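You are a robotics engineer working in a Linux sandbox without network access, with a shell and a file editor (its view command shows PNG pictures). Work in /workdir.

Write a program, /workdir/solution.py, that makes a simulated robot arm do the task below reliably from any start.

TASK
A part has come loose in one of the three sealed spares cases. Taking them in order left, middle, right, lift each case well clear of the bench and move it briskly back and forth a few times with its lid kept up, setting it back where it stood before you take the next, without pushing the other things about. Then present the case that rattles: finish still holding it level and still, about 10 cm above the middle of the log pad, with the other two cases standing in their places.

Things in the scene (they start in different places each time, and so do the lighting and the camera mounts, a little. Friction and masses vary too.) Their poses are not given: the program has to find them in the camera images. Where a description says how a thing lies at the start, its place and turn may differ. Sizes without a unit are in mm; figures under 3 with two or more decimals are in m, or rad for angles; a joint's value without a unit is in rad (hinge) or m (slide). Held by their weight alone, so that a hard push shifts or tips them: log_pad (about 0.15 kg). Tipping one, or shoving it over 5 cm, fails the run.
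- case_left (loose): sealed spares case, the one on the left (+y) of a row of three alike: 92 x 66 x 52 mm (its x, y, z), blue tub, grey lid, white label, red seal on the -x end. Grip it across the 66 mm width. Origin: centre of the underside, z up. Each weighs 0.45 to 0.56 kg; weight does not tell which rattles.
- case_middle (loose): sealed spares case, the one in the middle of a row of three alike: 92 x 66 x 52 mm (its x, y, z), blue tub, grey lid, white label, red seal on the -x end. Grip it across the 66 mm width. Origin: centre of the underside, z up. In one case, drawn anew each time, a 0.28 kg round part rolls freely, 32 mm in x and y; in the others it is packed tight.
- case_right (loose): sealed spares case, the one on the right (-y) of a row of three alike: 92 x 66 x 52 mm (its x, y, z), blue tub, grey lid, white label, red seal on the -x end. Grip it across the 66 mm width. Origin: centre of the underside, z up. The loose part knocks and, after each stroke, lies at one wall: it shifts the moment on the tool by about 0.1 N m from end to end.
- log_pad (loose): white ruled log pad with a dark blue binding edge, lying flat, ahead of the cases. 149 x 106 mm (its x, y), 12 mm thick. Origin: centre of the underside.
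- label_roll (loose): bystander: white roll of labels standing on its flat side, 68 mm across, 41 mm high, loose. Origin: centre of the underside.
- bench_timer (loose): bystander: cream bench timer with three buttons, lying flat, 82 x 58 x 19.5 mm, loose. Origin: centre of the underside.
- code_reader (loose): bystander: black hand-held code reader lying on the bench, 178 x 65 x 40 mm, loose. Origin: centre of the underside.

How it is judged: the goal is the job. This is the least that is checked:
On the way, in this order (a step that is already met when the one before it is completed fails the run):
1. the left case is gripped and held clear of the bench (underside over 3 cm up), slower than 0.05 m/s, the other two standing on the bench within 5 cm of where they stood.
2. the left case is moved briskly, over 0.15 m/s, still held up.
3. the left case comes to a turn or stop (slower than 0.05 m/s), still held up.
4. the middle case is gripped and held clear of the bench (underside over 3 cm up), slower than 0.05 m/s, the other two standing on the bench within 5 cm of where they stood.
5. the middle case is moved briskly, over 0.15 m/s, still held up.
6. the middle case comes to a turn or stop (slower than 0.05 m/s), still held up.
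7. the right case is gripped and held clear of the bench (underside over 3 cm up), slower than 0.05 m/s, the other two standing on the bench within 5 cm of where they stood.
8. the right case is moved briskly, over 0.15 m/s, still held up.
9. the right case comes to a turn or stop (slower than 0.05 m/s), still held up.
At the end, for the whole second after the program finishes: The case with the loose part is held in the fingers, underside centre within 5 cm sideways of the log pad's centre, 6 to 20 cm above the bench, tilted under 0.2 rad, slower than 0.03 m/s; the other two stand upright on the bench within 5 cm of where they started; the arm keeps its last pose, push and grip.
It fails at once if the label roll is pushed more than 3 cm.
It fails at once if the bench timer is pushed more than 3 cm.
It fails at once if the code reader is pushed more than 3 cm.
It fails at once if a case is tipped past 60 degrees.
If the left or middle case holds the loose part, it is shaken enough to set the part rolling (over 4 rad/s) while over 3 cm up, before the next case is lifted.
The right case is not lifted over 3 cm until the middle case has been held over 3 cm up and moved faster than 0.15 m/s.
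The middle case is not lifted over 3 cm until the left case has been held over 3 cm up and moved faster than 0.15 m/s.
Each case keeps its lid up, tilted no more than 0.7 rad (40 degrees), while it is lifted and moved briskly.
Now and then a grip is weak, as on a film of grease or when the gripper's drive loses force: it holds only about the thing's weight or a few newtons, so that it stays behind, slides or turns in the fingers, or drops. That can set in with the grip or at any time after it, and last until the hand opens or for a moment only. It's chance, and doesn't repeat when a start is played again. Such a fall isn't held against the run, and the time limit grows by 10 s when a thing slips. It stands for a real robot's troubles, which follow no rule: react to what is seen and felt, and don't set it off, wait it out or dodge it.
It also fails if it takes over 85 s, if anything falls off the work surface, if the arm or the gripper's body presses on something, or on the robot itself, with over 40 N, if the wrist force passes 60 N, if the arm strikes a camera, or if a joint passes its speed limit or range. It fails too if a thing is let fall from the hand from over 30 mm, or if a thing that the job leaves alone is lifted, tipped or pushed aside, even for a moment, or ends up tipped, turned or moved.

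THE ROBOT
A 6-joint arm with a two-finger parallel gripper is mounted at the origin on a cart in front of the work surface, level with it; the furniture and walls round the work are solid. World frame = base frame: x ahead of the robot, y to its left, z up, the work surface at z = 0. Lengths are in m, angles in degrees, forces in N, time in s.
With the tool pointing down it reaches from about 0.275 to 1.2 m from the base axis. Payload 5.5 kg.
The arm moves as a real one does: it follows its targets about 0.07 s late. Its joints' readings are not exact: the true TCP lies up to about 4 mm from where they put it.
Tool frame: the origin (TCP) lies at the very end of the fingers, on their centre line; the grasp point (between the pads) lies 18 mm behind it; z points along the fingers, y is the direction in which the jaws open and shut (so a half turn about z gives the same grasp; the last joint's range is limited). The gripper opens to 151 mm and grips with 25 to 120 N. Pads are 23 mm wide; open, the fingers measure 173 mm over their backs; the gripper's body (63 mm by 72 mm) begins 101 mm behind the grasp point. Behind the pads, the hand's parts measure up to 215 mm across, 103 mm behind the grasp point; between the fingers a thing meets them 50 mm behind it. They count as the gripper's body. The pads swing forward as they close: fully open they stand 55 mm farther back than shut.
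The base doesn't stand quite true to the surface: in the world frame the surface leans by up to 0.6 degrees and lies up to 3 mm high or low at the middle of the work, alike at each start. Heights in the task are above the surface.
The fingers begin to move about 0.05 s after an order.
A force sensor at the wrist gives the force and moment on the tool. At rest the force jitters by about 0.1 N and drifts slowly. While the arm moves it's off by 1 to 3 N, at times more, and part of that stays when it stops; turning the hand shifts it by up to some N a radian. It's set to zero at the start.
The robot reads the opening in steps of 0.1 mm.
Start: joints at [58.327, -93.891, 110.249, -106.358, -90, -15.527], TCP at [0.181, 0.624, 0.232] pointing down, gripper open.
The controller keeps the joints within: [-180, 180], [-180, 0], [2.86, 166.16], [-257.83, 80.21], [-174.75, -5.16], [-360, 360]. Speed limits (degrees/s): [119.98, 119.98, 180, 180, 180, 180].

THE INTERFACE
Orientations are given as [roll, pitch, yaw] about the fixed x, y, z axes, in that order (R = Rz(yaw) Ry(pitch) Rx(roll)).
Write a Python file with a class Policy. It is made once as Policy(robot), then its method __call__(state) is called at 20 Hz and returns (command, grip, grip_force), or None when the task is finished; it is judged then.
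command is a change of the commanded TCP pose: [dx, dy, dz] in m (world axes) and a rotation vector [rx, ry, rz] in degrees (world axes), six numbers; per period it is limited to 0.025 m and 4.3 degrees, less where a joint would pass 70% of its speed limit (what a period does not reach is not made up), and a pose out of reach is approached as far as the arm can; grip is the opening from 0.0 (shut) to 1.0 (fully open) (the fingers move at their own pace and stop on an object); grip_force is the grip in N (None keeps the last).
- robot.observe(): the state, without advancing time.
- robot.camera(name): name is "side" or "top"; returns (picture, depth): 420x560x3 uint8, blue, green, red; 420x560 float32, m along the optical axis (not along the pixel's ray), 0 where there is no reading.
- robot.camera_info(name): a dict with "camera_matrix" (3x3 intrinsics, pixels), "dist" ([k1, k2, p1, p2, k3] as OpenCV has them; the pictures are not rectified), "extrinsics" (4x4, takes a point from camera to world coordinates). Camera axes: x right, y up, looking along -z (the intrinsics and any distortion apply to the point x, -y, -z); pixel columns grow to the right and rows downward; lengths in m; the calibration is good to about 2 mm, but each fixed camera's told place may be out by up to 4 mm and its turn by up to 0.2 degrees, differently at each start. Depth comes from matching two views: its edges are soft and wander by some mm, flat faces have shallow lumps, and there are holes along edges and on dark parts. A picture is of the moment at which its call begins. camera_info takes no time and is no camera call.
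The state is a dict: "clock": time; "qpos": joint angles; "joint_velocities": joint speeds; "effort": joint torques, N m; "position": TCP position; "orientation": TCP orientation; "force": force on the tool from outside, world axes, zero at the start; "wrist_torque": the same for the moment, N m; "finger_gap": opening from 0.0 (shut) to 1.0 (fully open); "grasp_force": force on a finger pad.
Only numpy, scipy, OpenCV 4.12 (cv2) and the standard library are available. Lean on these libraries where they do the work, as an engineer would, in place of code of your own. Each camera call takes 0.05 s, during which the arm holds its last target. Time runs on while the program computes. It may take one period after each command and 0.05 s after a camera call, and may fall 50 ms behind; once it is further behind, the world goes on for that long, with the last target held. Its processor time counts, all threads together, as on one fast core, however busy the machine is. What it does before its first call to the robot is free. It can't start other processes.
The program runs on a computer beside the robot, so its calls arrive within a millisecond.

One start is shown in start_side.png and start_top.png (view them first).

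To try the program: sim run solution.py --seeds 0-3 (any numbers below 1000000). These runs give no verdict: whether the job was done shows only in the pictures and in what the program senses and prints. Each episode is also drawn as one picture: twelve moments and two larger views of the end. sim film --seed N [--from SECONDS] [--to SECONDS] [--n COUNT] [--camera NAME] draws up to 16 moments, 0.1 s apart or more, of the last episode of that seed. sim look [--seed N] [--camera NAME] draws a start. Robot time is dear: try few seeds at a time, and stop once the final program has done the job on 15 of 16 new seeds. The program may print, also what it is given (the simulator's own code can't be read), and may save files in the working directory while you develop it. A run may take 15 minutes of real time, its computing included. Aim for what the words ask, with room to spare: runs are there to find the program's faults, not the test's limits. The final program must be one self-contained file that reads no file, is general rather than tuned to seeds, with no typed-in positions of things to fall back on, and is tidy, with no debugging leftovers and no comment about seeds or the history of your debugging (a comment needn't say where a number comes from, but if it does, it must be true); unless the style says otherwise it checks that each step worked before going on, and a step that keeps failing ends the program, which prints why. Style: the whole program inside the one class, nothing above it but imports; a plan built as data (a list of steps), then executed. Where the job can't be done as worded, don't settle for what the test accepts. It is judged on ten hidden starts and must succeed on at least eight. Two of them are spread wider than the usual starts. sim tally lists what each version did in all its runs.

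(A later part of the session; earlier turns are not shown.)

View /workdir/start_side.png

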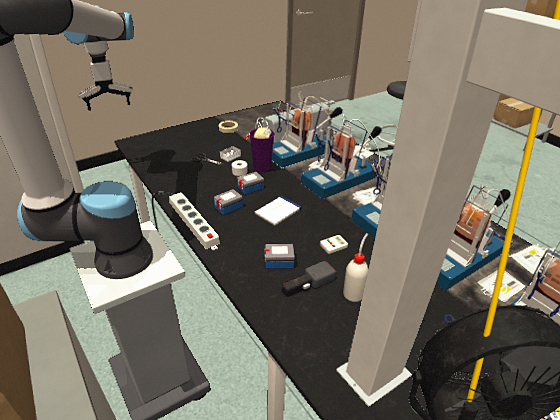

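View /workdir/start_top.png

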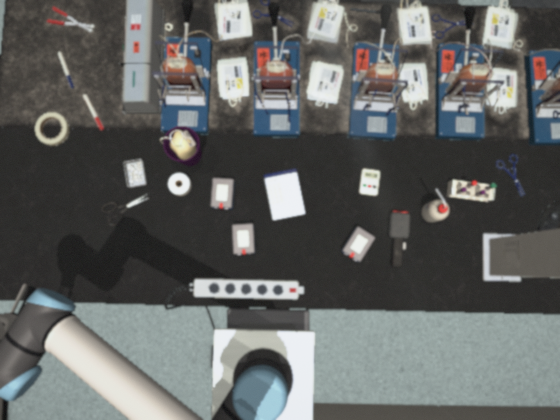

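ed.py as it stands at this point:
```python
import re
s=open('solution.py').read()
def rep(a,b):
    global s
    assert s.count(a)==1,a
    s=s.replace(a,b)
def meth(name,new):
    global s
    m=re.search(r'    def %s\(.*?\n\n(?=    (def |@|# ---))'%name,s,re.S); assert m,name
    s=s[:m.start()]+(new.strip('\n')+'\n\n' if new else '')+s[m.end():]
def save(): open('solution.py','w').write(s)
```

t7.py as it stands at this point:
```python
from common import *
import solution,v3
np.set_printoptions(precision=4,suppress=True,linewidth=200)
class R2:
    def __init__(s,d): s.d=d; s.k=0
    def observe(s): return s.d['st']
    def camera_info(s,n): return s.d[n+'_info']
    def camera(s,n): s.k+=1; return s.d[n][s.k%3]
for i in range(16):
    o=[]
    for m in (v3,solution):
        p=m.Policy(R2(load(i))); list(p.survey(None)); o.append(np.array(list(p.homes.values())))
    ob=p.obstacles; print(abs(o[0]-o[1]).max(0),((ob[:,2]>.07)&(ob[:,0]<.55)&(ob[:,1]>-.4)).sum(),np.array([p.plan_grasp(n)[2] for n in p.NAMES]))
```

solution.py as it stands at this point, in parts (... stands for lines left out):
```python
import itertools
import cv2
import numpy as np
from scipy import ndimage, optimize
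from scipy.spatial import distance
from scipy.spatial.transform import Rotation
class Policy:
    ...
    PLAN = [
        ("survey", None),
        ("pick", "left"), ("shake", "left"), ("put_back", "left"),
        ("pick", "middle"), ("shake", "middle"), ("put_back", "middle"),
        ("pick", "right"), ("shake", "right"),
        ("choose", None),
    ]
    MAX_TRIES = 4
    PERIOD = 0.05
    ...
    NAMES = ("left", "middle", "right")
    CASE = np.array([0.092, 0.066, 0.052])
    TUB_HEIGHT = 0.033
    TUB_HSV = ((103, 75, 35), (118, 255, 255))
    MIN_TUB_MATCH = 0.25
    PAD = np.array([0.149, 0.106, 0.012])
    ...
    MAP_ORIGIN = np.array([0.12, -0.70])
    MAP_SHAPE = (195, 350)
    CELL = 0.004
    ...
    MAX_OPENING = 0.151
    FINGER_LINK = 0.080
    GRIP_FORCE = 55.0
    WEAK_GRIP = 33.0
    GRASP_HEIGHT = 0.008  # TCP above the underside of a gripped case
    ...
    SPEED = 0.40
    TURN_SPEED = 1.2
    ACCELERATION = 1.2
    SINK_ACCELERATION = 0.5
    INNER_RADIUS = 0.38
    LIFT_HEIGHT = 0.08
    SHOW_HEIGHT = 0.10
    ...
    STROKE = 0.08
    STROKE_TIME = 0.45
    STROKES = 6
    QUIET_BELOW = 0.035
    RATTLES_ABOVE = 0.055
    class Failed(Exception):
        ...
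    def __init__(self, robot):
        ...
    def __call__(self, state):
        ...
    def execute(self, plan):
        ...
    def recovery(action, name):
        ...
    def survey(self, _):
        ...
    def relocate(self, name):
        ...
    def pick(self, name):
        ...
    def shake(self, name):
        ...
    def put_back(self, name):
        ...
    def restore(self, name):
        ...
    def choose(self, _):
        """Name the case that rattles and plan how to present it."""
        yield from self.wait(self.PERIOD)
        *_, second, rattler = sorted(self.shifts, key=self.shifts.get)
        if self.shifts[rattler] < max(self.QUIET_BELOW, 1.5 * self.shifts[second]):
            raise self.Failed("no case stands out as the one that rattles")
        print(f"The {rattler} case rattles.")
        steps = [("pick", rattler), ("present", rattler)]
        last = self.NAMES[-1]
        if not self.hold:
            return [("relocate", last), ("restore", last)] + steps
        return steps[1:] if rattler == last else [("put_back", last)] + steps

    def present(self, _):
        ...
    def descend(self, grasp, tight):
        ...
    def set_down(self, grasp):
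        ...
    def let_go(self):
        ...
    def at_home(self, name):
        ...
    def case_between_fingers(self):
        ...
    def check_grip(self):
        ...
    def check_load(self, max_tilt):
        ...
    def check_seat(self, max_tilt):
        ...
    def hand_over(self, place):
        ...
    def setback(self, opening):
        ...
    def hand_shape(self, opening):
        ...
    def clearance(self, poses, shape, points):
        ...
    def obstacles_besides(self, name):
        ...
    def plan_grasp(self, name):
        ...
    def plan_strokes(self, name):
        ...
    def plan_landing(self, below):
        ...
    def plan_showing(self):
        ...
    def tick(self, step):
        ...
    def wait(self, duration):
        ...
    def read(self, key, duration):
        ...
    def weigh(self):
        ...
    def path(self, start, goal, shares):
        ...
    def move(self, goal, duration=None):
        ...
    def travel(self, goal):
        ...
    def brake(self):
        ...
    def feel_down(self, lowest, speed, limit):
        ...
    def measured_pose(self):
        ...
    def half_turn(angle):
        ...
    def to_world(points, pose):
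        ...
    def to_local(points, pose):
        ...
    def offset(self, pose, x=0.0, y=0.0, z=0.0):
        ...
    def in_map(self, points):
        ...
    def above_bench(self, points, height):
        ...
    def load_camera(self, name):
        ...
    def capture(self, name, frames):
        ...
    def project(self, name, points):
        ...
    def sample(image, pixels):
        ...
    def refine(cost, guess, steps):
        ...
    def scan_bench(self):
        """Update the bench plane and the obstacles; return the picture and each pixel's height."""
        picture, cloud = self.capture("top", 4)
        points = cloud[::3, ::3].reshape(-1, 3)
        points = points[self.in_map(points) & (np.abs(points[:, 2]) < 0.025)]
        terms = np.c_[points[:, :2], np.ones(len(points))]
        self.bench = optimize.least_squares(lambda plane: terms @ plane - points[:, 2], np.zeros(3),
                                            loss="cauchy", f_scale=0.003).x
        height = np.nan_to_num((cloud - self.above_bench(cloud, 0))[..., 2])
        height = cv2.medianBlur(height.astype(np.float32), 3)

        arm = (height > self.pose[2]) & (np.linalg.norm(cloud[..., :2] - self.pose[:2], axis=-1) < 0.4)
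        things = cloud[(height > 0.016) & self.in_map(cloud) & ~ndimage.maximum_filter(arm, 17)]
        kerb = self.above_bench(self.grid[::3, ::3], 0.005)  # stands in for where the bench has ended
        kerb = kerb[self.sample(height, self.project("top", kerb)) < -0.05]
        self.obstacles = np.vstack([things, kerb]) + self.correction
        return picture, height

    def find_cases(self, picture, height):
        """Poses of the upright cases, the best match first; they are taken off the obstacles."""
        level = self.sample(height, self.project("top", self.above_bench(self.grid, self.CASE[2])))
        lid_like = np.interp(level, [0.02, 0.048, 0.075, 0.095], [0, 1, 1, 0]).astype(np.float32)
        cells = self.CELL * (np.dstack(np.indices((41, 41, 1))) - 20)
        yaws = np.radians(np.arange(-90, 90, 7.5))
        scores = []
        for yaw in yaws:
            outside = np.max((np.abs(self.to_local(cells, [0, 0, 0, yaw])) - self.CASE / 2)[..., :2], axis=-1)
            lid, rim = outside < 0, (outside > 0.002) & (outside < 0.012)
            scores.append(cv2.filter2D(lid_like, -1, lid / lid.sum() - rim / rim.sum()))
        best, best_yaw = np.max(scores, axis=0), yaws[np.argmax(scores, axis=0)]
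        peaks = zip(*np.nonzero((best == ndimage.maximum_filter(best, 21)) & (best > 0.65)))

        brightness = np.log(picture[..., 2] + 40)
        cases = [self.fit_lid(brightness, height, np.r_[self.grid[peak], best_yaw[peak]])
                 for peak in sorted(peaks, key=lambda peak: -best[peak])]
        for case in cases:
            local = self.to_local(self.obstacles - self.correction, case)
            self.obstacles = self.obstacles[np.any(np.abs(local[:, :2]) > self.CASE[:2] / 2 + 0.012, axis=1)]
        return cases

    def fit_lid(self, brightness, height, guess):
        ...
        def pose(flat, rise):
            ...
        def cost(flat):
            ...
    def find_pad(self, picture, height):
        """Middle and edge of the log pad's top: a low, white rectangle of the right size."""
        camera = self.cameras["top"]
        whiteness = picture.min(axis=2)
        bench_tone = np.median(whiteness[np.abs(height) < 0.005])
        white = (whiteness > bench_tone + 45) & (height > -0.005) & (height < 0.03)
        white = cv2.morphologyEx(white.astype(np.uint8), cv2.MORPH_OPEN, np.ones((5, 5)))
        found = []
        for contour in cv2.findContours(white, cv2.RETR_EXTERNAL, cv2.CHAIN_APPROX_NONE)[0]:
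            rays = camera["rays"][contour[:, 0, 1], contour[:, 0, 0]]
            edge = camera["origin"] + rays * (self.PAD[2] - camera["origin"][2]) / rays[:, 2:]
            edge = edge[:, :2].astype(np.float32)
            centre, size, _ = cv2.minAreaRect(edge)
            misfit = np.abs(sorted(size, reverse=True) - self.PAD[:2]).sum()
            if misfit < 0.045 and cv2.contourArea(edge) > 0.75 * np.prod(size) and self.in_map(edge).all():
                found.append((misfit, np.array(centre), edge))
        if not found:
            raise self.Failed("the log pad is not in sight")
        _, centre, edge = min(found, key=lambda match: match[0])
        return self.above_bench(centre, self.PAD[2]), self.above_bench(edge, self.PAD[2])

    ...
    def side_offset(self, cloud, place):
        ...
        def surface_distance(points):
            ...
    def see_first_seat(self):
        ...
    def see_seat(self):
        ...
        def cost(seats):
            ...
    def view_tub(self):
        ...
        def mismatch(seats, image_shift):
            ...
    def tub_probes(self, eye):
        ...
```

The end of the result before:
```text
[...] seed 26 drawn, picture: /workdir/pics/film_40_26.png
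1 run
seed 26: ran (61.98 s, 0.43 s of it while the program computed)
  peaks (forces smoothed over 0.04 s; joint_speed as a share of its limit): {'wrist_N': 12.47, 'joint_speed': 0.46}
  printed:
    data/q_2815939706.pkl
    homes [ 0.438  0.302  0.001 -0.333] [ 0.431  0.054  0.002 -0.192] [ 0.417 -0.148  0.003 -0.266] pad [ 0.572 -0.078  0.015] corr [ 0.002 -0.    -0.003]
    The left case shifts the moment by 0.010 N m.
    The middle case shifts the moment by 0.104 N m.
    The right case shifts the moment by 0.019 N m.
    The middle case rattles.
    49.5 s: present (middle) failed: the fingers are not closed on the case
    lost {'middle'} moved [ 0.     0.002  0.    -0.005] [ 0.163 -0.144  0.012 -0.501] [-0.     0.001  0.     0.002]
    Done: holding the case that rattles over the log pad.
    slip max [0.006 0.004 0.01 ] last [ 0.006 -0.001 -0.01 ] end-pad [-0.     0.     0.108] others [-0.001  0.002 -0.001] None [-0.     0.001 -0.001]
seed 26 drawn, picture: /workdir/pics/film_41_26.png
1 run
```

```bash
cd /workdir; sed -n '1,8p' t7.py > t8.py; cat >> t8.py <<'E'
ims=[]
for i in (9,2,8,13):
    p=solution.Policy(R2(load(i))); list(p.survey(None)); ob=p.obstacles_besides(None)
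    im=np.zeros((560,980,3),np.uint8); c=cv2.applyColorMap(np.clip(ob[:,2]*1000,0,255).astype(np.uint8)[None],cv2.COLORMAP_JET)[0]
    for k in np.argsort(ob[:,2]): cv2.circle(im,(int(490-ob[k,1]*700),int(640-ob[k,0]*700)),1,c[k].tolist(),-1)
    ims.append(im)
    if i==9:
        l=p.to_local(p.obstacles,p.homes['right']); print(l[abs(l[:,:2]).max(1)<.08])
cv2.imwrite('pics/o.png',np.vstack([np.hstack(ims[:2]),np.hstack(ims[2:])]))
E
python3 t8.py
```

View /workdir/pics/o.png

```text
[[-0.0031 -0.046   0.0179]
 [-0.0063 -0.0461  0.0185]
 [-0.0096 -0.0462  0.0196]
 [-0.0127 -0.0464  0.0189]
 [-0.0158 -0.0467  0.0181]]
```

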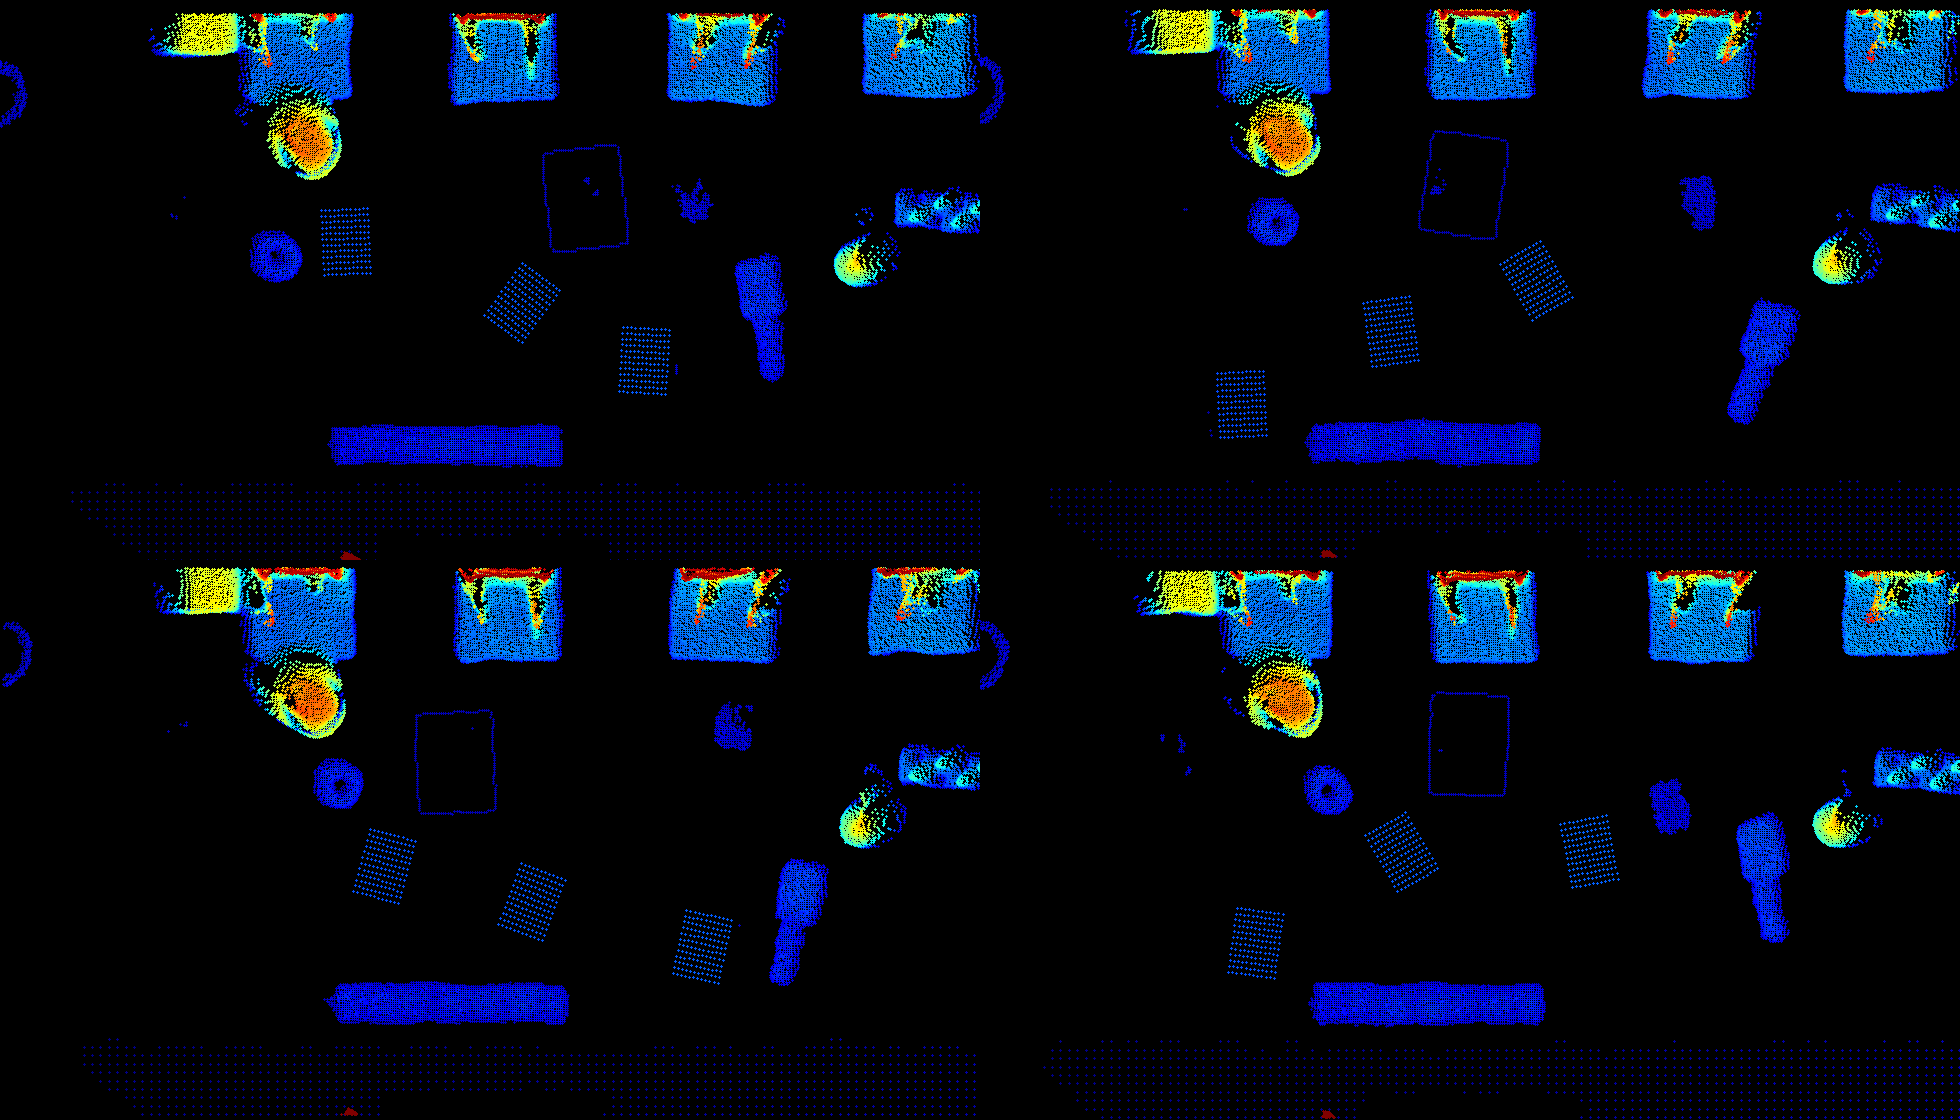

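```bash
cd /workdir; python3 - <<'E'
from ed import *
rep("axis=-1) < 0.4)","axis=-1) < 0.5)")
rep("""            self.obstacles = self.obstacles[np.any(np.abs(local[:, :2]) > self.CASE[:2] / 2 + 0.012, axis=1)]
""","""            blur = np.where(local[:, 2:] < self.CASE[2] / 2, 0.02, 0.012)  # depth edges flare at the foot
            self.obstacles = self.obstacles[np.any(np.abs(local[:, :2]) > self.CASE[:2] / 2 + blur, axis=1)]
""")
rep("""        if not self.hold:
            return [("relocate", last), ("restore", last)] + steps
""","")
rep("""        white = (whiteness > bench_tone + 45) & (height > -0.005) & (height < 0.03)
        white = cv2.morphologyEx(white.astype(np.uint8), cv2.MORPH_OPEN, np.ones((5, 5)))
        found = []
        for contour in cv2.findContours(white, cv2.RETR_EXTERNAL, cv2.CHAIN_APPROX_NONE)[0]:
""","""        contours = []
        for level in (45, 110):  # the lower one takes in shaded paper, the higher parts close neighbours
            white = (whiteness > bench_tone + level) & (height > -0.005) & (height < 0.03)
            white = cv2.morphologyEx(white.astype(np.uint8), cv2.MORPH_OPEN, np.ones((5, 5)))
            contours += cv2.findContours(white, cv2.RETR_EXTERNAL, cv2.CHAIN_APPROX_NONE)[0]
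        found = []
        for contour in contours:
""")
save()
E
sed -i 's/; print(abs(o/; print(p.pad,abs(o/' t7.py; python3 t7.py; cat solution.py; awk 'length>112' solution.py
```

```text
[0.6376 0.0726 0.0062] [0.0007 0.0005 0.     0.0101] 0 [0.018 0.018 0.018]
[ 0.6225 -0.1951  0.0124] [0.0004 0.0005 0.     0.0156] 0 [0.018  0.018  0.0118]
[0.6495 0.0082 0.0142] [0.0005 0.0003 0.     0.0054] 0 [0.018 0.018 0.018]
[ 0.6588 -0.0784  0.0122] [0.001  0.0005 0.     0.0087] 0 [0.018 0.018 0.018]
[0.6407 0.1178 0.0125] [0.001  0.0005 0.     0.0104] 0 [0.018 0.018 0.018]
[ 0.6381 -0.0944  0.0139] [0.0007 0.0003 0.     0.0055] 0 [0.018 0.018 0.018]
[ 0.6679 -0.167   0.0142] [0.0006 0.0008 0.     0.0141] 0 [0.018 0.018 0.018]
[0.5554 0.0114 0.0151] [0.0005 0.0007 0.     0.0089] 0 [0.018 0.018 0.018]
[0.6249 0.0495 0.0134] [0.0003 0.0004 0.     0.0075] 0 [0.018 0.018 0.018]
[ 0.6307 -0.136   0.0148] [0.0011 0.0003 0.     0.0153] 0 [0.0102 0.018  0.018 ]
[ 0.6339 -0.1204  0.0172] [0.0004 0.0004 0.     0.0043] 0 [0.018 0.018 0.018]
[ 0.6836 -0.1639  0.0173] [0.0005 0.0004 0.     0.0132] 0 [0.018 0.018 0.018]
[0.6522 0.0635 0.0134] [0.0004 0.0007 0.     0.0049] 0 [0.018 0.018 0.018]
[0.6511 0.0017 0.0164] [0.0003 0.0003 0.     0.01  ] 0 [0.018 0.018 0.018]
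[ 0.6457 -0.0234  0.014 ] [0.0011 0.0003 0.     0.0058] 0 [0.018 0.018 0.018]
[ 0.5895 -0.0375  0.0141] [0.0002 0.0006 0.     0.0043] 0 [0.018 0.018 0.018]
import itertools

import cv2
import numpy as np
from scipy import ndimage, optimize
from scipy.spatial import distance
from scipy.spatial.transform import Rotation


class Policy:
    """Shake three spares cases in turn, then hold the one that rattles over the log pad.

    A loose part ends each stroke at the leading wall, so the resting moment on the wrist
    alternates from stroke to stroke; with a packed case it does not.

    The plan is a list of (action, case name) steps. An action is a generator that yields one
    command per period, raises Failed if its check does not pass, and may return further steps.
    The hand always points down, so a pose is (x, y, z, yaw). Units are m, rad, N and s.
    """

    PLAN = [
        ("survey", None),
        ("pick", "left"), ("shake", "left"), ("put_back", "left"),
        ("pick", "middle"), ("shake", "middle"), ("put_back", "middle"),
        ("pick", "right"), ("shake", "right"),
        ("choose", None),
    ]
    MAX_TRIES = 4
    PERIOD = 0.05

    # Things
    NAMES = ("left", "middle", "right")
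    CASE = np.array([0.092, 0.066, 0.052])
    TUB_HEIGHT = 0.033
    TUB_HSV = ((103, 75, 35), (118, 255, 255))
    MIN_TUB_MATCH = 0.25
    PAD = np.array([0.149, 0.106, 0.012])

    # The part of the bench that is searched, as a grid
    MAP_ORIGIN = np.array([0.12, -0.70])
    MAP_SHAPE = (195, 350)
    CELL = 0.004

    # Hand
    MAX_OPENING = 0.151
    FINGER_LINK = 0.080
    GRIP_FORCE = 55.0
    WEAK_GRIP = 33.0
    GRASP_HEIGHT = 0.008  # TCP above the underside of a gripped case

    # Motion; speeds and acceleration are peak values
    SPEED = 0.40
    TURN_SPEED = 1.2
    ACCELERATION = 1.2
    SINK_ACCELERATION = 0.5
    INNER_RADIUS = 0.38
    LIFT_HEIGHT = 0.08
    SHOW_HEIGHT = 0.10

    # Shaking; the limits are on the end-to-end shift of the resting moment, in N m
    STROKE = 0.08
    STROKE_TIME = 0.45
    STROKES = 6
    QUIET_BELOW = 0.035
    RATTLES_ABOVE = 0.055

    class Failed(Exception):
        """A step did not have the effect it should have had."""

    def __init__(self, robot):
        self.robot = robot
        self.cameras = {name: self.load_camera(name) for name in ("top", "side")}
        self.grid = self.MAP_ORIGIN + self.CELL * np.moveaxis(np.indices(self.MAP_SHAPE), 0, -1)
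        self.state = robot.observe()
        self.pose = self.measured_pose()  # commanded pose of the TCP
        self.lookout = self.pose.copy()  # here the arm hides nothing from the top camera
        self.last_step = np.zeros(4)
        self.opening = self.MAX_OPENING

        self.bench = None  # plane z = a x + b y + c as the top camera sees it
        self.correction = np.zeros(3)  # from the top camera's view to the mean of both cameras
        self.obstacles = None  # points on top of everything that stands on the bench
        self.pad = None  # the middle of the log pad's top
        self.pad_edge = None
        self.homes = {}  # where each case stood at the start
        self.places = {}  # where each case was last seen or left
        self.lost = set()  # cases that were not seen to stand where they were left
        self.shifts = {}  # shift of the resting moment felt with each case
        self.hold = None  # what is known of the present grip
        self.watch_grip = False
        self.commands = self.execute(list(self.PLAN))

    def __call__(self, state):
        self.state = state
        return next(self.commands, None)

    # ------------------------------------------------------------ executing the plan

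    def execute(self, plan):
        """Work through the plan, putting recovery steps ahead of any step that fails."""
        failures = []
        while plan:
            step = action, name = plan.pop(0)
            try:
                plan[:0] = (yield from getattr(self, action)(name)) or []
            except self.Failed as reason:
                failures.append(step)
                print(f"{self.state['clock']:.1f} s: {action} ({name or 'all'}) failed: {reason}")
                self.watch_grip = False
                yield from self.brake()
                if self.hold:
                    yield from self.let_go()
                if failures.count(step) == self.MAX_TRIES:
                    print(f"Giving up: {action} failed {self.MAX_TRIES} times.")
                    return
                plan[:0] = self.recovery(action, name)
        print("Done: holding the case that rattles over the log pad.")

    @staticmethod
    def recovery(action, name):
        """Steps that take the place of a failed one, starting with an empty hand."""
        if action in ("shake", "present"):
            return [("relocate", name), ("pick", name), (action, name)]
        if action == "put_back":
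            return [("relocate", name), ("restore", name)]
        if action == "pick":
            return [("relocate", name), ("pick", name)]
        return [(action, name)]

    # ------------------------------------------------------------ steps

    def survey(self, _):
        """Find the cases, the log pad and everything that could be in the way."""
        yield from self.wait(self.PERIOD)
        picture, height = self.scan_bench()
        cases = self.find_cases(picture, height)[:3]
        if len(cases) < 3:
            raise self.Failed(f"only {len(cases)} cases are in sight")
        pad, pad_edge = self.find_pad(picture, height)

        _, cloud = self.capture("side", 3)
        offsets = [self.side_offset(cloud, case) for case in cases]
        offsets = [offset for offset in offsets if offset is not None]
        if offsets:
            self.correction = np.median(offsets, axis=0) / 2
        self.obstacles += self.correction
        self.pad, self.pad_edge = pad + self.correction, pad_edge + self.correction
        for name, case in zip(self.NAMES, sorted(cases, key=lambda case: -case[1])):
            self.homes[name] = self.places[name] = case + np.r_[self.correction, 0]

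    def relocate(self, name):
        """If a case is lost, take the arm out of the top camera's way and find it again."""
        if name not in self.lost:
            return
        yield from self.travel(self.lookout)
        cases = self.find_cases(*self.scan_bench())
        if len(cases) < 3:
            raise self.Failed(f"only {len(cases)} upright cases are in sight")
        cases = np.array(cases) + np.r_[self.correction, 0]
        last = np.array([self.places[each] for each in self.NAMES])
        costs = distance.cdist(last[:, :2], cases[:, :2], "sqeuclidean")
        self.places = dict(zip(self.NAMES, cases[optimize.linear_sum_assignment(costs)[1]]))
        self.lost.clear()

    def pick(self, name):
        """Grip a case across its width, lift it and make sure that it came along."""
        grasp, self.opening, margin = self.plan_grasp(name)
        yield from self.travel(self.offset(grasp, z=self.LIFT_HEIGHT))
        self.lost.add(name)
        yield from self.descend(grasp, tight=margin < 0.013)
        unloaded = yield from self.weigh()

        self.hold = {"name": name, "opening": self.opening, "unloaded": unloaded,
                     "along": self.to_local(grasp[:3], self.places[name])[0]}
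        self.opening = self.CASE[1] - 0.02
        yield from self.wait(0.5)
        self.check_grip()
        self.hold["image_shift"] = self.see_first_seat()
        self.watch_grip = True

        yield from self.move(self.offset(self.pose, z=self.LIFT_HEIGHT), duration=1.1)
        yield from self.check_load(max_tilt=0.25)

    def shake(self, name):
        """Move the case to and fro, and measure how the resting moment follows the strokes."""
        ends = self.plan_strokes(name)
        axis = np.cross([0, 0, 1], (ends[1] - ends[0])[:3] / self.STROKE)
        yield from self.travel(ends[0])
        moments = []
        for stroke in range(1, self.STROKES + 1):
            yield from self.move(ends[stroke % 2], duration=self.STROKE_TIME)
            yield from self.wait(0.2)
            moments.append((yield from self.read("wrist_torque", 0.2)) @ axis)
            self.check_seat(max_tilt=0.25)
        shift = abs(np.median(np.diff(moments) * (-1) ** np.arange(self.STROKES - 1)))
        print(f"The {name} case shifts the moment by {shift:.3f} N m.")
        first_reading = name not in self.shifts
        self.shifts[name] = shift if first_reading else (shift + self.shifts[name]) / 2
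        unclear = self.QUIET_BELOW < shift < self.RATTLES_ABOVE
        return [("shake", name)] if unclear and first_reading else []

    def put_back(self, name):
        """Stand the case where it stood at the start, and see that it stays there."""
        home = self.hand_over(self.homes[name])
        yield from self.travel(self.offset(home, z=self.LIFT_HEIGHT))
        yield from self.set_down(home)
        if name in self.lost or not self.at_home(name):
            raise self.Failed("the case is not seen standing in its place")

    def restore(self, name):
        """Plan to put a case back, unless it is standing in its place already."""
        yield from self.wait(self.PERIOD)
        return [] if self.at_home(name) else [("pick", name), ("put_back", name)]

    def choose(self, _):
        """Name the case that rattles and plan how to present it."""
        yield from self.wait(self.PERIOD)
        *_, second, rattler = sorted(self.shifts, key=self.shifts.get)
        if self.shifts[rattler] < max(self.QUIET_BELOW, 1.5 * self.shifts[second]):
            raise self.Failed("no case stands out as the one that rattles")
        print(f"The {rattler} case rattles.")
        steps = [("pick", rattler), ("present", rattler)]
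        last = self.NAMES[-1]
        return steps[1:] if rattler == last else [("put_back", last)] + steps

    def present(self, _):
        """Hold the case level and still over the middle of the log pad."""
        goal = self.plan_showing()
        yield from self.travel(goal)
        yield from self.check_load(max_tilt=0.12)
        yield from self.wait(self.PERIOD)
        if np.linalg.norm(self.state["position"] - goal[:3]) > 0.01:
            raise self.Failed("the arm did not get over the log pad")

    # ------------------------------------------------------------ handling a case

    def descend(self, grasp, tight):
        """Lower the open fingers round a case; if one touches something, try to either side."""
        over_lid = self.CASE[2] - self.GRASP_HEIGHT - self.setback(self.opening) + 0.01
        for aside in (0, 0.006, -0.006):
            careful = tight or aside != 0
            if careful:
                yield from self.move(np.r_[self.pose[:2], grasp[2] + over_lid, self.pose[3]])
                yield from self.move(self.offset(grasp, y=aside, z=over_lid))
            limit = (yield from self.weigh()) + (3 if careful else 6)
            if not (yield from self.feel_down(grasp[2], 0.015 if careful else 0.1, limit)):
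                return
        yield from self.move(self.offset(self.pose, z=self.LIFT_HEIGHT))
        raise self.Failed("the fingers keep meeting something on the way down")

    def set_down(self, grasp):
        """Lower the case until its weight is off the wrist, release it and lift the hand clear."""
        name, unloaded = self.hold["name"], self.hold["unloaded"]
        self.watch_grip = False
        along, up, tilt = self.see_seat()
        landing = grasp[2] + max(0, -up) + abs(np.sin(tilt)) * self.CASE[0] / 2
        borne = False
        for lowest, speed, limit in ((landing + 0.007, 0.1, unloaded - 0.7),
                                     (grasp[2] - 0.012, 0.01, unloaded - 1.5)):
            while not borne and (yield from self.feel_down(lowest, speed, limit)):
                borne = not self.case_between_fingers() or (yield from self.weigh()) > unloaded - 2.2
        stood = borne and self.case_between_fingers()

        self.places[name] = self.offset(grasp, x=along - self.hold["along"], z=-self.GRASP_HEIGHT)
        self.opening, self.hold = self.hold["opening"], None
        yield from self.wait(0.35)
        yield from self.move(self.offset(grasp, z=max(self.LIFT_HEIGHT, self.pose[2] - grasp[2])))
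        offset = self.side_offset(self.capture("side", 2)[1] - self.correction, self.places[name])
        if stood and offset is not None and np.linalg.norm(offset) < 0.015:
            self.lost.discard(name)

    def let_go(self):
        """Empty the hand after a failure, standing the case on the nearest free spot."""
        spot = np.r_[self.above_bench(self.pose, self.GRASP_HEIGHT + self.correction[2]), self.pose[3]]
        if self.case_between_fingers():
            spot = self.plan_landing(spot)
            yield from self.move(np.r_[spot[:2], self.pose[2], spot[3]])
        yield from self.set_down(spot)

    def at_home(self, name):
        error = self.places[name] - self.homes[name]
        return np.linalg.norm(error[:3]) < 0.018 and abs(self.half_turn(error[3])) < 0.25

    def case_between_fingers(self):
        return abs(self.state["finger_gap"] * self.MAX_OPENING - self.CASE[1]) < 0.005

    def check_grip(self):
        if not self.case_between_fingers():
            raise self.Failed("the fingers are not closed on the case")
        if self.state["grasp_force"] < self.WEAK_GRIP:
            raise self.Failed(f"the grip is down to {self.state['grasp_force']:.1f} N")

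    def check_load(self, max_tilt):
        weight = self.hold["unloaded"] - (yield from self.weigh())
        if weight < 2.0:
            raise self.Failed(f"the hand carries only {weight:.1f} N")
        self.check_seat(max_tilt)

    def check_seat(self, max_tilt):
        along, up, tilt = seat = self.see_seat()
        eye = self.to_local(self.cameras["side"]["origin"], self.pose)
        slack = 2 if abs(eye[1]) < 0.7 * abs(eye[0]) else 1  # a view from the end is less sure
< truncated lines 319-475 >
...nt)
        yield from self.wait(0.15)
        # The controller drops motion that is too fast for a joint, so make up any shortfall.
        shortfall = self.pose - self.measured_pose()
        shortfall[3] = self.half_turn(shortfall[3])
        if np.any(np.abs(shortfall) > [0.002, 0.002, 0.002, 0.02]):
            self.pose = self.pose - shortfall
            yield from self.move(goal)

    def brake(self):
        for _ in range(3):
            yield from self.tick(self.last_step / 2)

    def feel_down(self, lowest, speed, limit):
        """Sink to a height; stop and return True if the force passes the limit or a case drops."""
        rate = 0.0
        while (left := self.pose[2] - lowest) > 1e-6:
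            if self.state["force"][2] > limit or (self.hold and not self.case_between_fingers()):
                yield from self.tick(np.array([0, 0, max(0, self.state["position"][2] - self.pose[2]), 0]))
                return True
            rate = min(speed, rate + self.SINK_ACCELERATION * self.PERIOD, np.sqrt(self.SINK_ACCELERATION * left))
            yield from self.tick(np.array([0, 0, -min(left, rate * self.PERIOD), 0]))
        return False

    def measured_pose(self):
        return np.r_[self.state["position"], np.radians(self.state["orientation"][2])]

    # ------------------------------------------------------------ geometry

    @staticmethod
    def half_turn(angle):
        """The smallest turn that equals the angle for a thing alike at both ends."""
        return (angle + np.pi / 2) % np.pi - np.pi / 2

    @staticmethod
    def to_world(points, pose):
        return points @ Rotation.from_rotvec([0, 0, pose[3]]).as_matrix().T + pose[:3]

    @staticmethod
    def to_local(points, pose):
        return (points - pose[:3]) @ Rotation.from_rotvec([0, 0, pose[3]]).as_matrix()

    def offset(self, pose, x=0.0, y=0.0, z=0.0):
        """The pose shifted along its own level axes and upward."""
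        return np.r_[self.to_world(np.array([x, y, z]), pose), pose[3]]

    def in_map(self, points):
        cells = (points[..., :2] - self.MAP_ORIGIN) / self.CELL
        return np.all((cells >= 0) & (cells < self.MAP_SHAPE), axis=-1)

    def above_bench(self, points, height):
        """The points moved up or down to a height above the bench."""
        xy = points[..., :2]
        return np.concatenate([xy, (xy @ self.bench[:2] + self.bench[2] + height)[..., None]], axis=-1)

    # ------------------------------------------------------------ cameras

    def load_camera(self, name):
        """A camera's calibration, with each pixel's world ray per metre of depth."""
        info = self.robot.camera_info(name)
        matrix, dist, pose = (np.array(info[key], float) for key in ("camera_matrix", "dist", "extrinsics"))
        axes = pose[:3, :3] * [1, -1, -1]
        pixels = np.dstack(np.meshgrid(np.arange(560.0), np.arange(420.0)))
        ideal = cv2.undistortPoints(pixels.reshape(-1, 1, 2), matrix, dist)
        rays = cv2.convertPointsToHomogeneous(ideal).reshape(420, 560, 3) @ axes.T
        return {"matrix": matrix, "dist": dist, "axes": axes, "origin": pose[:3, 3], "rays": rays}

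    def capture(self, name, frames):
        """Picture and world point per pixel (NaN without a reading), averaged over frames."""
        pictures, depths = zip(*[self.robot.camera(name) for _ in range(frames)])
        readings = np.count_nonzero(depths, axis=0)
        depth = np.sum(depths, axis=0) / np.where(readings > 0, readings, np.nan)
        camera = self.cameras[name]
        cloud = camera["origin"] + camera["rays"] * depth[..., None]
        return np.mean(pictures, axis=0, dtype=np.float32), cloud

    def project(self, name, points):
        """The (row, column) at which each world point appears in a camera."""
        camera = self.cameras[name]
        local = (points.reshape(-1, 3) - camera["origin"]) @ camera["axes"]
        pixels, _ = cv2.projectPoints(local, np.zeros(3), np.zeros(3), camera["matrix"], camera["dist"])
        return pixels[:, 0, ::-1].reshape(*points.shape[:-1], 2)

    @staticmethod
    def sample(image, pixels):
        return ndimage.map_coordinates(image, np.moveaxis(pixels, -1, 0), order=1)

    @staticmethod
    def refine(cost, guess, steps):
        """The least of a cost within three of the given steps of a guess."""
        steps = np.array(steps)
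        simplex = guess + np.vstack([np.zeros(len(steps)), np.diag(steps)])
        return optimize.minimize(cost, guess, method="Nelder-Mead",
                                 bounds=optimize.Bounds(guess - 3 * steps, guess + 3 * steps),
                                 options={"initial_simplex": simplex, "xatol": 2e-3, "fatol": 1e-3}).x

    # ------------------------------------------------------------ seeing from above

    def scan_bench(self):
        """Update the bench plane and the obstacles; return the picture and each pixel's height."""
        picture, cloud = self.capture("top", 4)
        points = cloud[::3, ::3].reshape(-1, 3)
        points = points[self.in_map(points) & (np.abs(points[:, 2]) < 0.025)]
        terms = np.c_[points[:, :2], np.ones(len(points))]
        self.bench = optimize.least_squares(lambda plane: terms @ plane - points[:, 2], np.zeros(3),
                                            loss="cauchy", f_scale=0.003).x
        height = np.nan_to_num((cloud - self.above_bench(cloud, 0))[..., 2])
        height = cv2.medianBlur(height.astype(np.float32), 3)

        arm = (height > self.pose[2]) & (np.linalg.norm(cloud[..., :2] - self.pose[:2], axis=-1) < 0.5)
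        things = cloud[(height > 0.016) & self.in_map(cloud) & ~ndimage.maximum_filter(arm, 17)]
        kerb = self.above_bench(self.grid[::3, ::3], 0.005)  # stands in for where the bench has ended
        kerb = kerb[self.sample(height, self.project("top", kerb)) < -0.05]
        self.obstacles = np.vstack([things, kerb]) + self.correction
        return picture, height

    def find_cases(self, picture, height):
        """Poses of the upright cases, the best match first; they are taken off the obstacles."""
        level = self.sample(height, self.project("top", self.above_bench(self.grid, self.CASE[2])))
        lid_like = np.interp(level, [0.02, 0.048, 0.075, 0.095], [0, 1, 1, 0]).astype(np.float32)
        cells = self.CELL * (np.dstack(np.indices((41, 41, 1))) - 20)
        yaws = np.radians(np.arange(-90, 90, 7.5))
        scores = []
        for yaw in yaws:
            outside = np.max((np.abs(self.to_local(cells, [0, 0, 0, yaw])) - self.CASE / 2)[..., :2], axis=-1)
            lid, rim = outside < 0, (outside > 0.002) & (outside < 0.012)
            scores.append(cv2.filter2D(lid_like, -1, lid / lid.sum() - rim / rim.sum()))
        best, best_yaw = np.max(scores, axis=0), yaws[np.argmax(scores, axis=0)]
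        peaks = zip(*np.nonzero((best == ndimage.maximum_filter(best, 21)) & (best > 0.65)))

        brightness = np.log(picture[..., 2] + 40)
        cases = [self.fit_lid(brightness, height, np.r_[self.grid[peak], best_yaw[peak]])
                 for peak in sorted(peaks, key=lambda peak: -best[peak])]
        for case in cases:
            local = self.to_local(self.obstacles - self.correction, case)
            blur = np.where(local[:, 2:] < self.CASE[2] / 2, 0.02, 0.012)  # depth edges flare at the foot
            self.obstacles = self.obstacles[np.any(np.abs(local[:, :2]) > self.CASE[:2] / 2 + blur, axis=1)]
        return cases

    def fit_lid(self, brightness, height, guess):
        """A case's pose, near a guess (x, y, yaw), with its lid's outline on the picture's edges."""
        normals = np.repeat([[1, 0, 0], [-1, 0, 0], [0, 1, 0], [0, -1, 0]], 15, axis=0)
        spread = np.tile(np.linspace(-0.9, 0.9, 15), 4)[:, None]
        outline = (normals + spread * normals[:, [1, 0, 2]] + [0, 0, 2]) * self.CASE / 2
        probes = np.array([outline - 0.003 * normals, outline + 0.003 * normals])

        def pose(flat, rise):
            return np.r_[self.above_bench(flat, rise), flat[2]]

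        middle = self.to_world(outline * [0.6, 0.6, 1], pose(guess, 0))
        rise = np.mean(self.sample(height, self.project("top", middle))) - self.CASE[2]
        rise = rise if rise > 0.006 else 0.0  # less is depth noise; more, and it stands on something

        def cost(flat):
            pixels = self.project("top", self.to_world(probes, pose(flat, rise)))
            contrast = np.abs(np.diff(self.sample(brightness, pixels), axis=0))
            drop = -np.diff(self.sample(height, pixels), axis=0)
            return -np.mean(contrast + 10 * drop)

        return pose(self.refine(cost, guess, [0.003, 0.003, 0.06]), rise)

    def find_pad(self, picture, height):
        """Middle and edge of the log pad's top: a low, white rectangle of the right size."""
        camera = self.cameras["top"]
        whiteness = picture.min(axis=2)
        bench_tone = np.median(whiteness[np.abs(height) < 0.005])
        contours = []
        for level in (45, 110):  # the lower one takes in shaded paper, the higher parts close neighbours
            white = (whiteness > bench_tone + level) & (height > -0.005) & (height < 0.03)
            white = cv2.morphologyEx(white.astype(np.uint8), cv2.MORPH_OPEN, np.ones((5, 5)))
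            contours += cv2.findContours(white, cv2.RETR_EXTERNAL, cv2.CHAIN_APPROX_NONE)[0]
        found = []
        for contour in contours:
            rays = camera["rays"][contour[:, 0, 1], contour[:, 0, 0]]
            edge = camera["origin"] + rays * (self.PAD[2] - camera["origin"][2]) / rays[:, 2:]
            edge = edge[:, :2].astype(np.float32)
            centre, size, _ = cv2.minAreaRect(edge)
            misfit = np.abs(sorted(size, reverse=True) - self.PAD[:2]).sum()
            if misfit < 0.045 and cv2.contourArea(edge) > 0.75 * np.prod(size) and self.in_map(edge).all():
                found.append((misfit, np.array(centre), edge))
        if not found:
            raise self.Failed("the log pad is not in sight")
        _, centre, edge = min(found, key=lambda match: match[0])
        return self.above_bench(centre, self.PAD[2]), self.above_bench(edge, self.PAD[2])

    # ------------------------------------------------------------ seeing from the side

    def side_offset(self, cloud, place):
        """How far from a place the side camera's points put a standing case; None if unseen."""
        def surface_distance(points):
            beyond = np.abs(points) - self.CASE / 2
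            return np.linalg.norm(np.maximum(beyond, 0), axis=1) + np.minimum(beyond.max(axis=1), 0)

        centre = self.offset(place, z=self.CASE[2] / 2)
        points = self.to_local(cloud[np.abs(cloud[..., 0] - centre[0]) < 0.08], centre)
        points = points[(surface_distance(points) < 0.016) & (points[:, 2] > -0.014)]
        if len(points) < 150:
            return None
        fit = optimize.least_squares(lambda shift: surface_distance(points - shift), np.zeros(3),
                                     loss="cauchy", f_scale=0.002)
        return self.to_world(fit.x, centre) - centre[:3]

    def see_first_seat(self):
        """Pixels between where a case just gripped is seen and where the hand's pose puts it."""
        mismatch = self.view_tub()
        shifts = np.mgrid[-4:4.1:0.25, -4:4.1:0.25].reshape(2, -1).T
        costs = mismatch(np.zeros(3), shifts[:, None]) + 0.005 * np.linalg.norm(shifts, axis=1)
        return shifts[np.argmin(costs)] if costs.min() < -self.MIN_TUB_MATCH else np.zeros(2)

    def see_seat(self):
        """How far the held case is seen to have slid (along, up) and tilted between the jaws.

        Seen from its end, a slide and a tilt look alike, so the least movement that explains
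        the picture is preferred. If the tub is hidden, no movement is seen.
        """
        mismatch = self.view_tub()

        def cost(seats):
            return mismatch(seats, self.hold["image_shift"]) + np.linalg.norm(seats * [3, 3, 0.15], axis=-1)

        guesses = np.mgrid[-0.024:0.025:0.008, -0.032:0.009:0.004, -0.75:0.76:0.125].reshape(3, -1).T
        seat = self.refine(cost, guesses[np.argmin(cost(guesses))], [0.004, 0.002, 0.06])
        return seat if mismatch(seat, self.hold["image_shift"]) < -self.MIN_TUB_MATCH else np.zeros(3)

    def view_tub(self):
        """Take a side picture; return a measure of how badly seats match the blue tub's edges."""
        centre = self.offset(self.measured_pose(), x=-self.hold["along"], z=self.CASE[2] / 2 - self.GRASP_HEIGHT)
        centre[:3] += self.correction
        picture, depth = self.robot.camera("side")
        camera = self.cameras["side"]
        anchor, *tips = self.project("side", self.to_world(np.eye(4, 3, -1) * 0.01, centre))
        to_pixels = (np.array(tips) - anchor) / 0.01

        hsv = cv2.cvtColor(picture, cv2.COLOR_BGR2HSV)
        near = depth < (centre[:3] - camera["origin"]) @ camera["axes"][:, 2] + 0.13
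        blue = (cv2.inRange(hsv, *self.TUB_HSV) > 0) & near
        blue = cv2.GaussianBlur(blue.astype(np.float32), (0, 0), 0.8)
        probes = self.tub_probes(self.to_local(camera["origin"], centre))

        def mismatch(seats, image_shift):
            seats = np.atleast_2d(seats)
            turns = Rotation.from_rotvec(seats[:, 2:] * [0, -1, 0]).as_matrix()
            points = probes[:, None] @ turns + (seats[:, [0, 0, 1]] * [1, 0, 1])[:, None]
            inner, outer = self.sample(blue, anchor + points @ to_pixels + image_shift)
            return np.mean(outer - inner, axis=-1).squeeze()

        return mismatch

    def tub_probes(self, eye):
        """Points just inside and just outside the outline of the tub walls that face the eye."""
        half_x, half_y = np.sign(eye[:2]) * (self.CASE[:2] / 2 - 0.002)
        bottom = -self.CASE[2] / 2
        top = bottom + self.TUB_HEIGHT
        corner, side_end, other_end = (half_x, half_y), (-half_x, half_y), (half_x, -half_y)
        end_count, side_count = np.round(np.abs(eye[:2]) / np.hypot(*eye[:2]) * self.CASE[1::-1] / 0.005)
        walls = np.vstack([np.linspace(corner, side_end, int(side_count), endpoint=False),
                           np.linspace(corner, other_end, int(end_count), endpoint=False)])
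        edges = [((*xy, z), (0, 0, up)) for xy in walls for z, up in ((top, 1), (bottom, -1))]
        across = np.cross([0, 0, 1], eye) / np.hypot(*eye[:2])
        edges += [((*xy, z), across * np.sign(across[:2] @ xy))
                  for xy in (side_end, other_end) for z in np.linspace(bottom, top, 8)[1:-1]]
        points, normals = map(np.array, zip(*edges))
        return np.array([points - 0.005 * normals, points + 0.005 * normals])
            rate = min(speed, rate + self.SINK_ACCELERATION * self.PERIOD, np.sqrt(self.SINK_ACCELERATION * left))
        centre = self.offset(self.measured_pose(), x=-self.hold["along"], z=self.CASE[2] / 2 - self.GRASP_HEIGHT)
```

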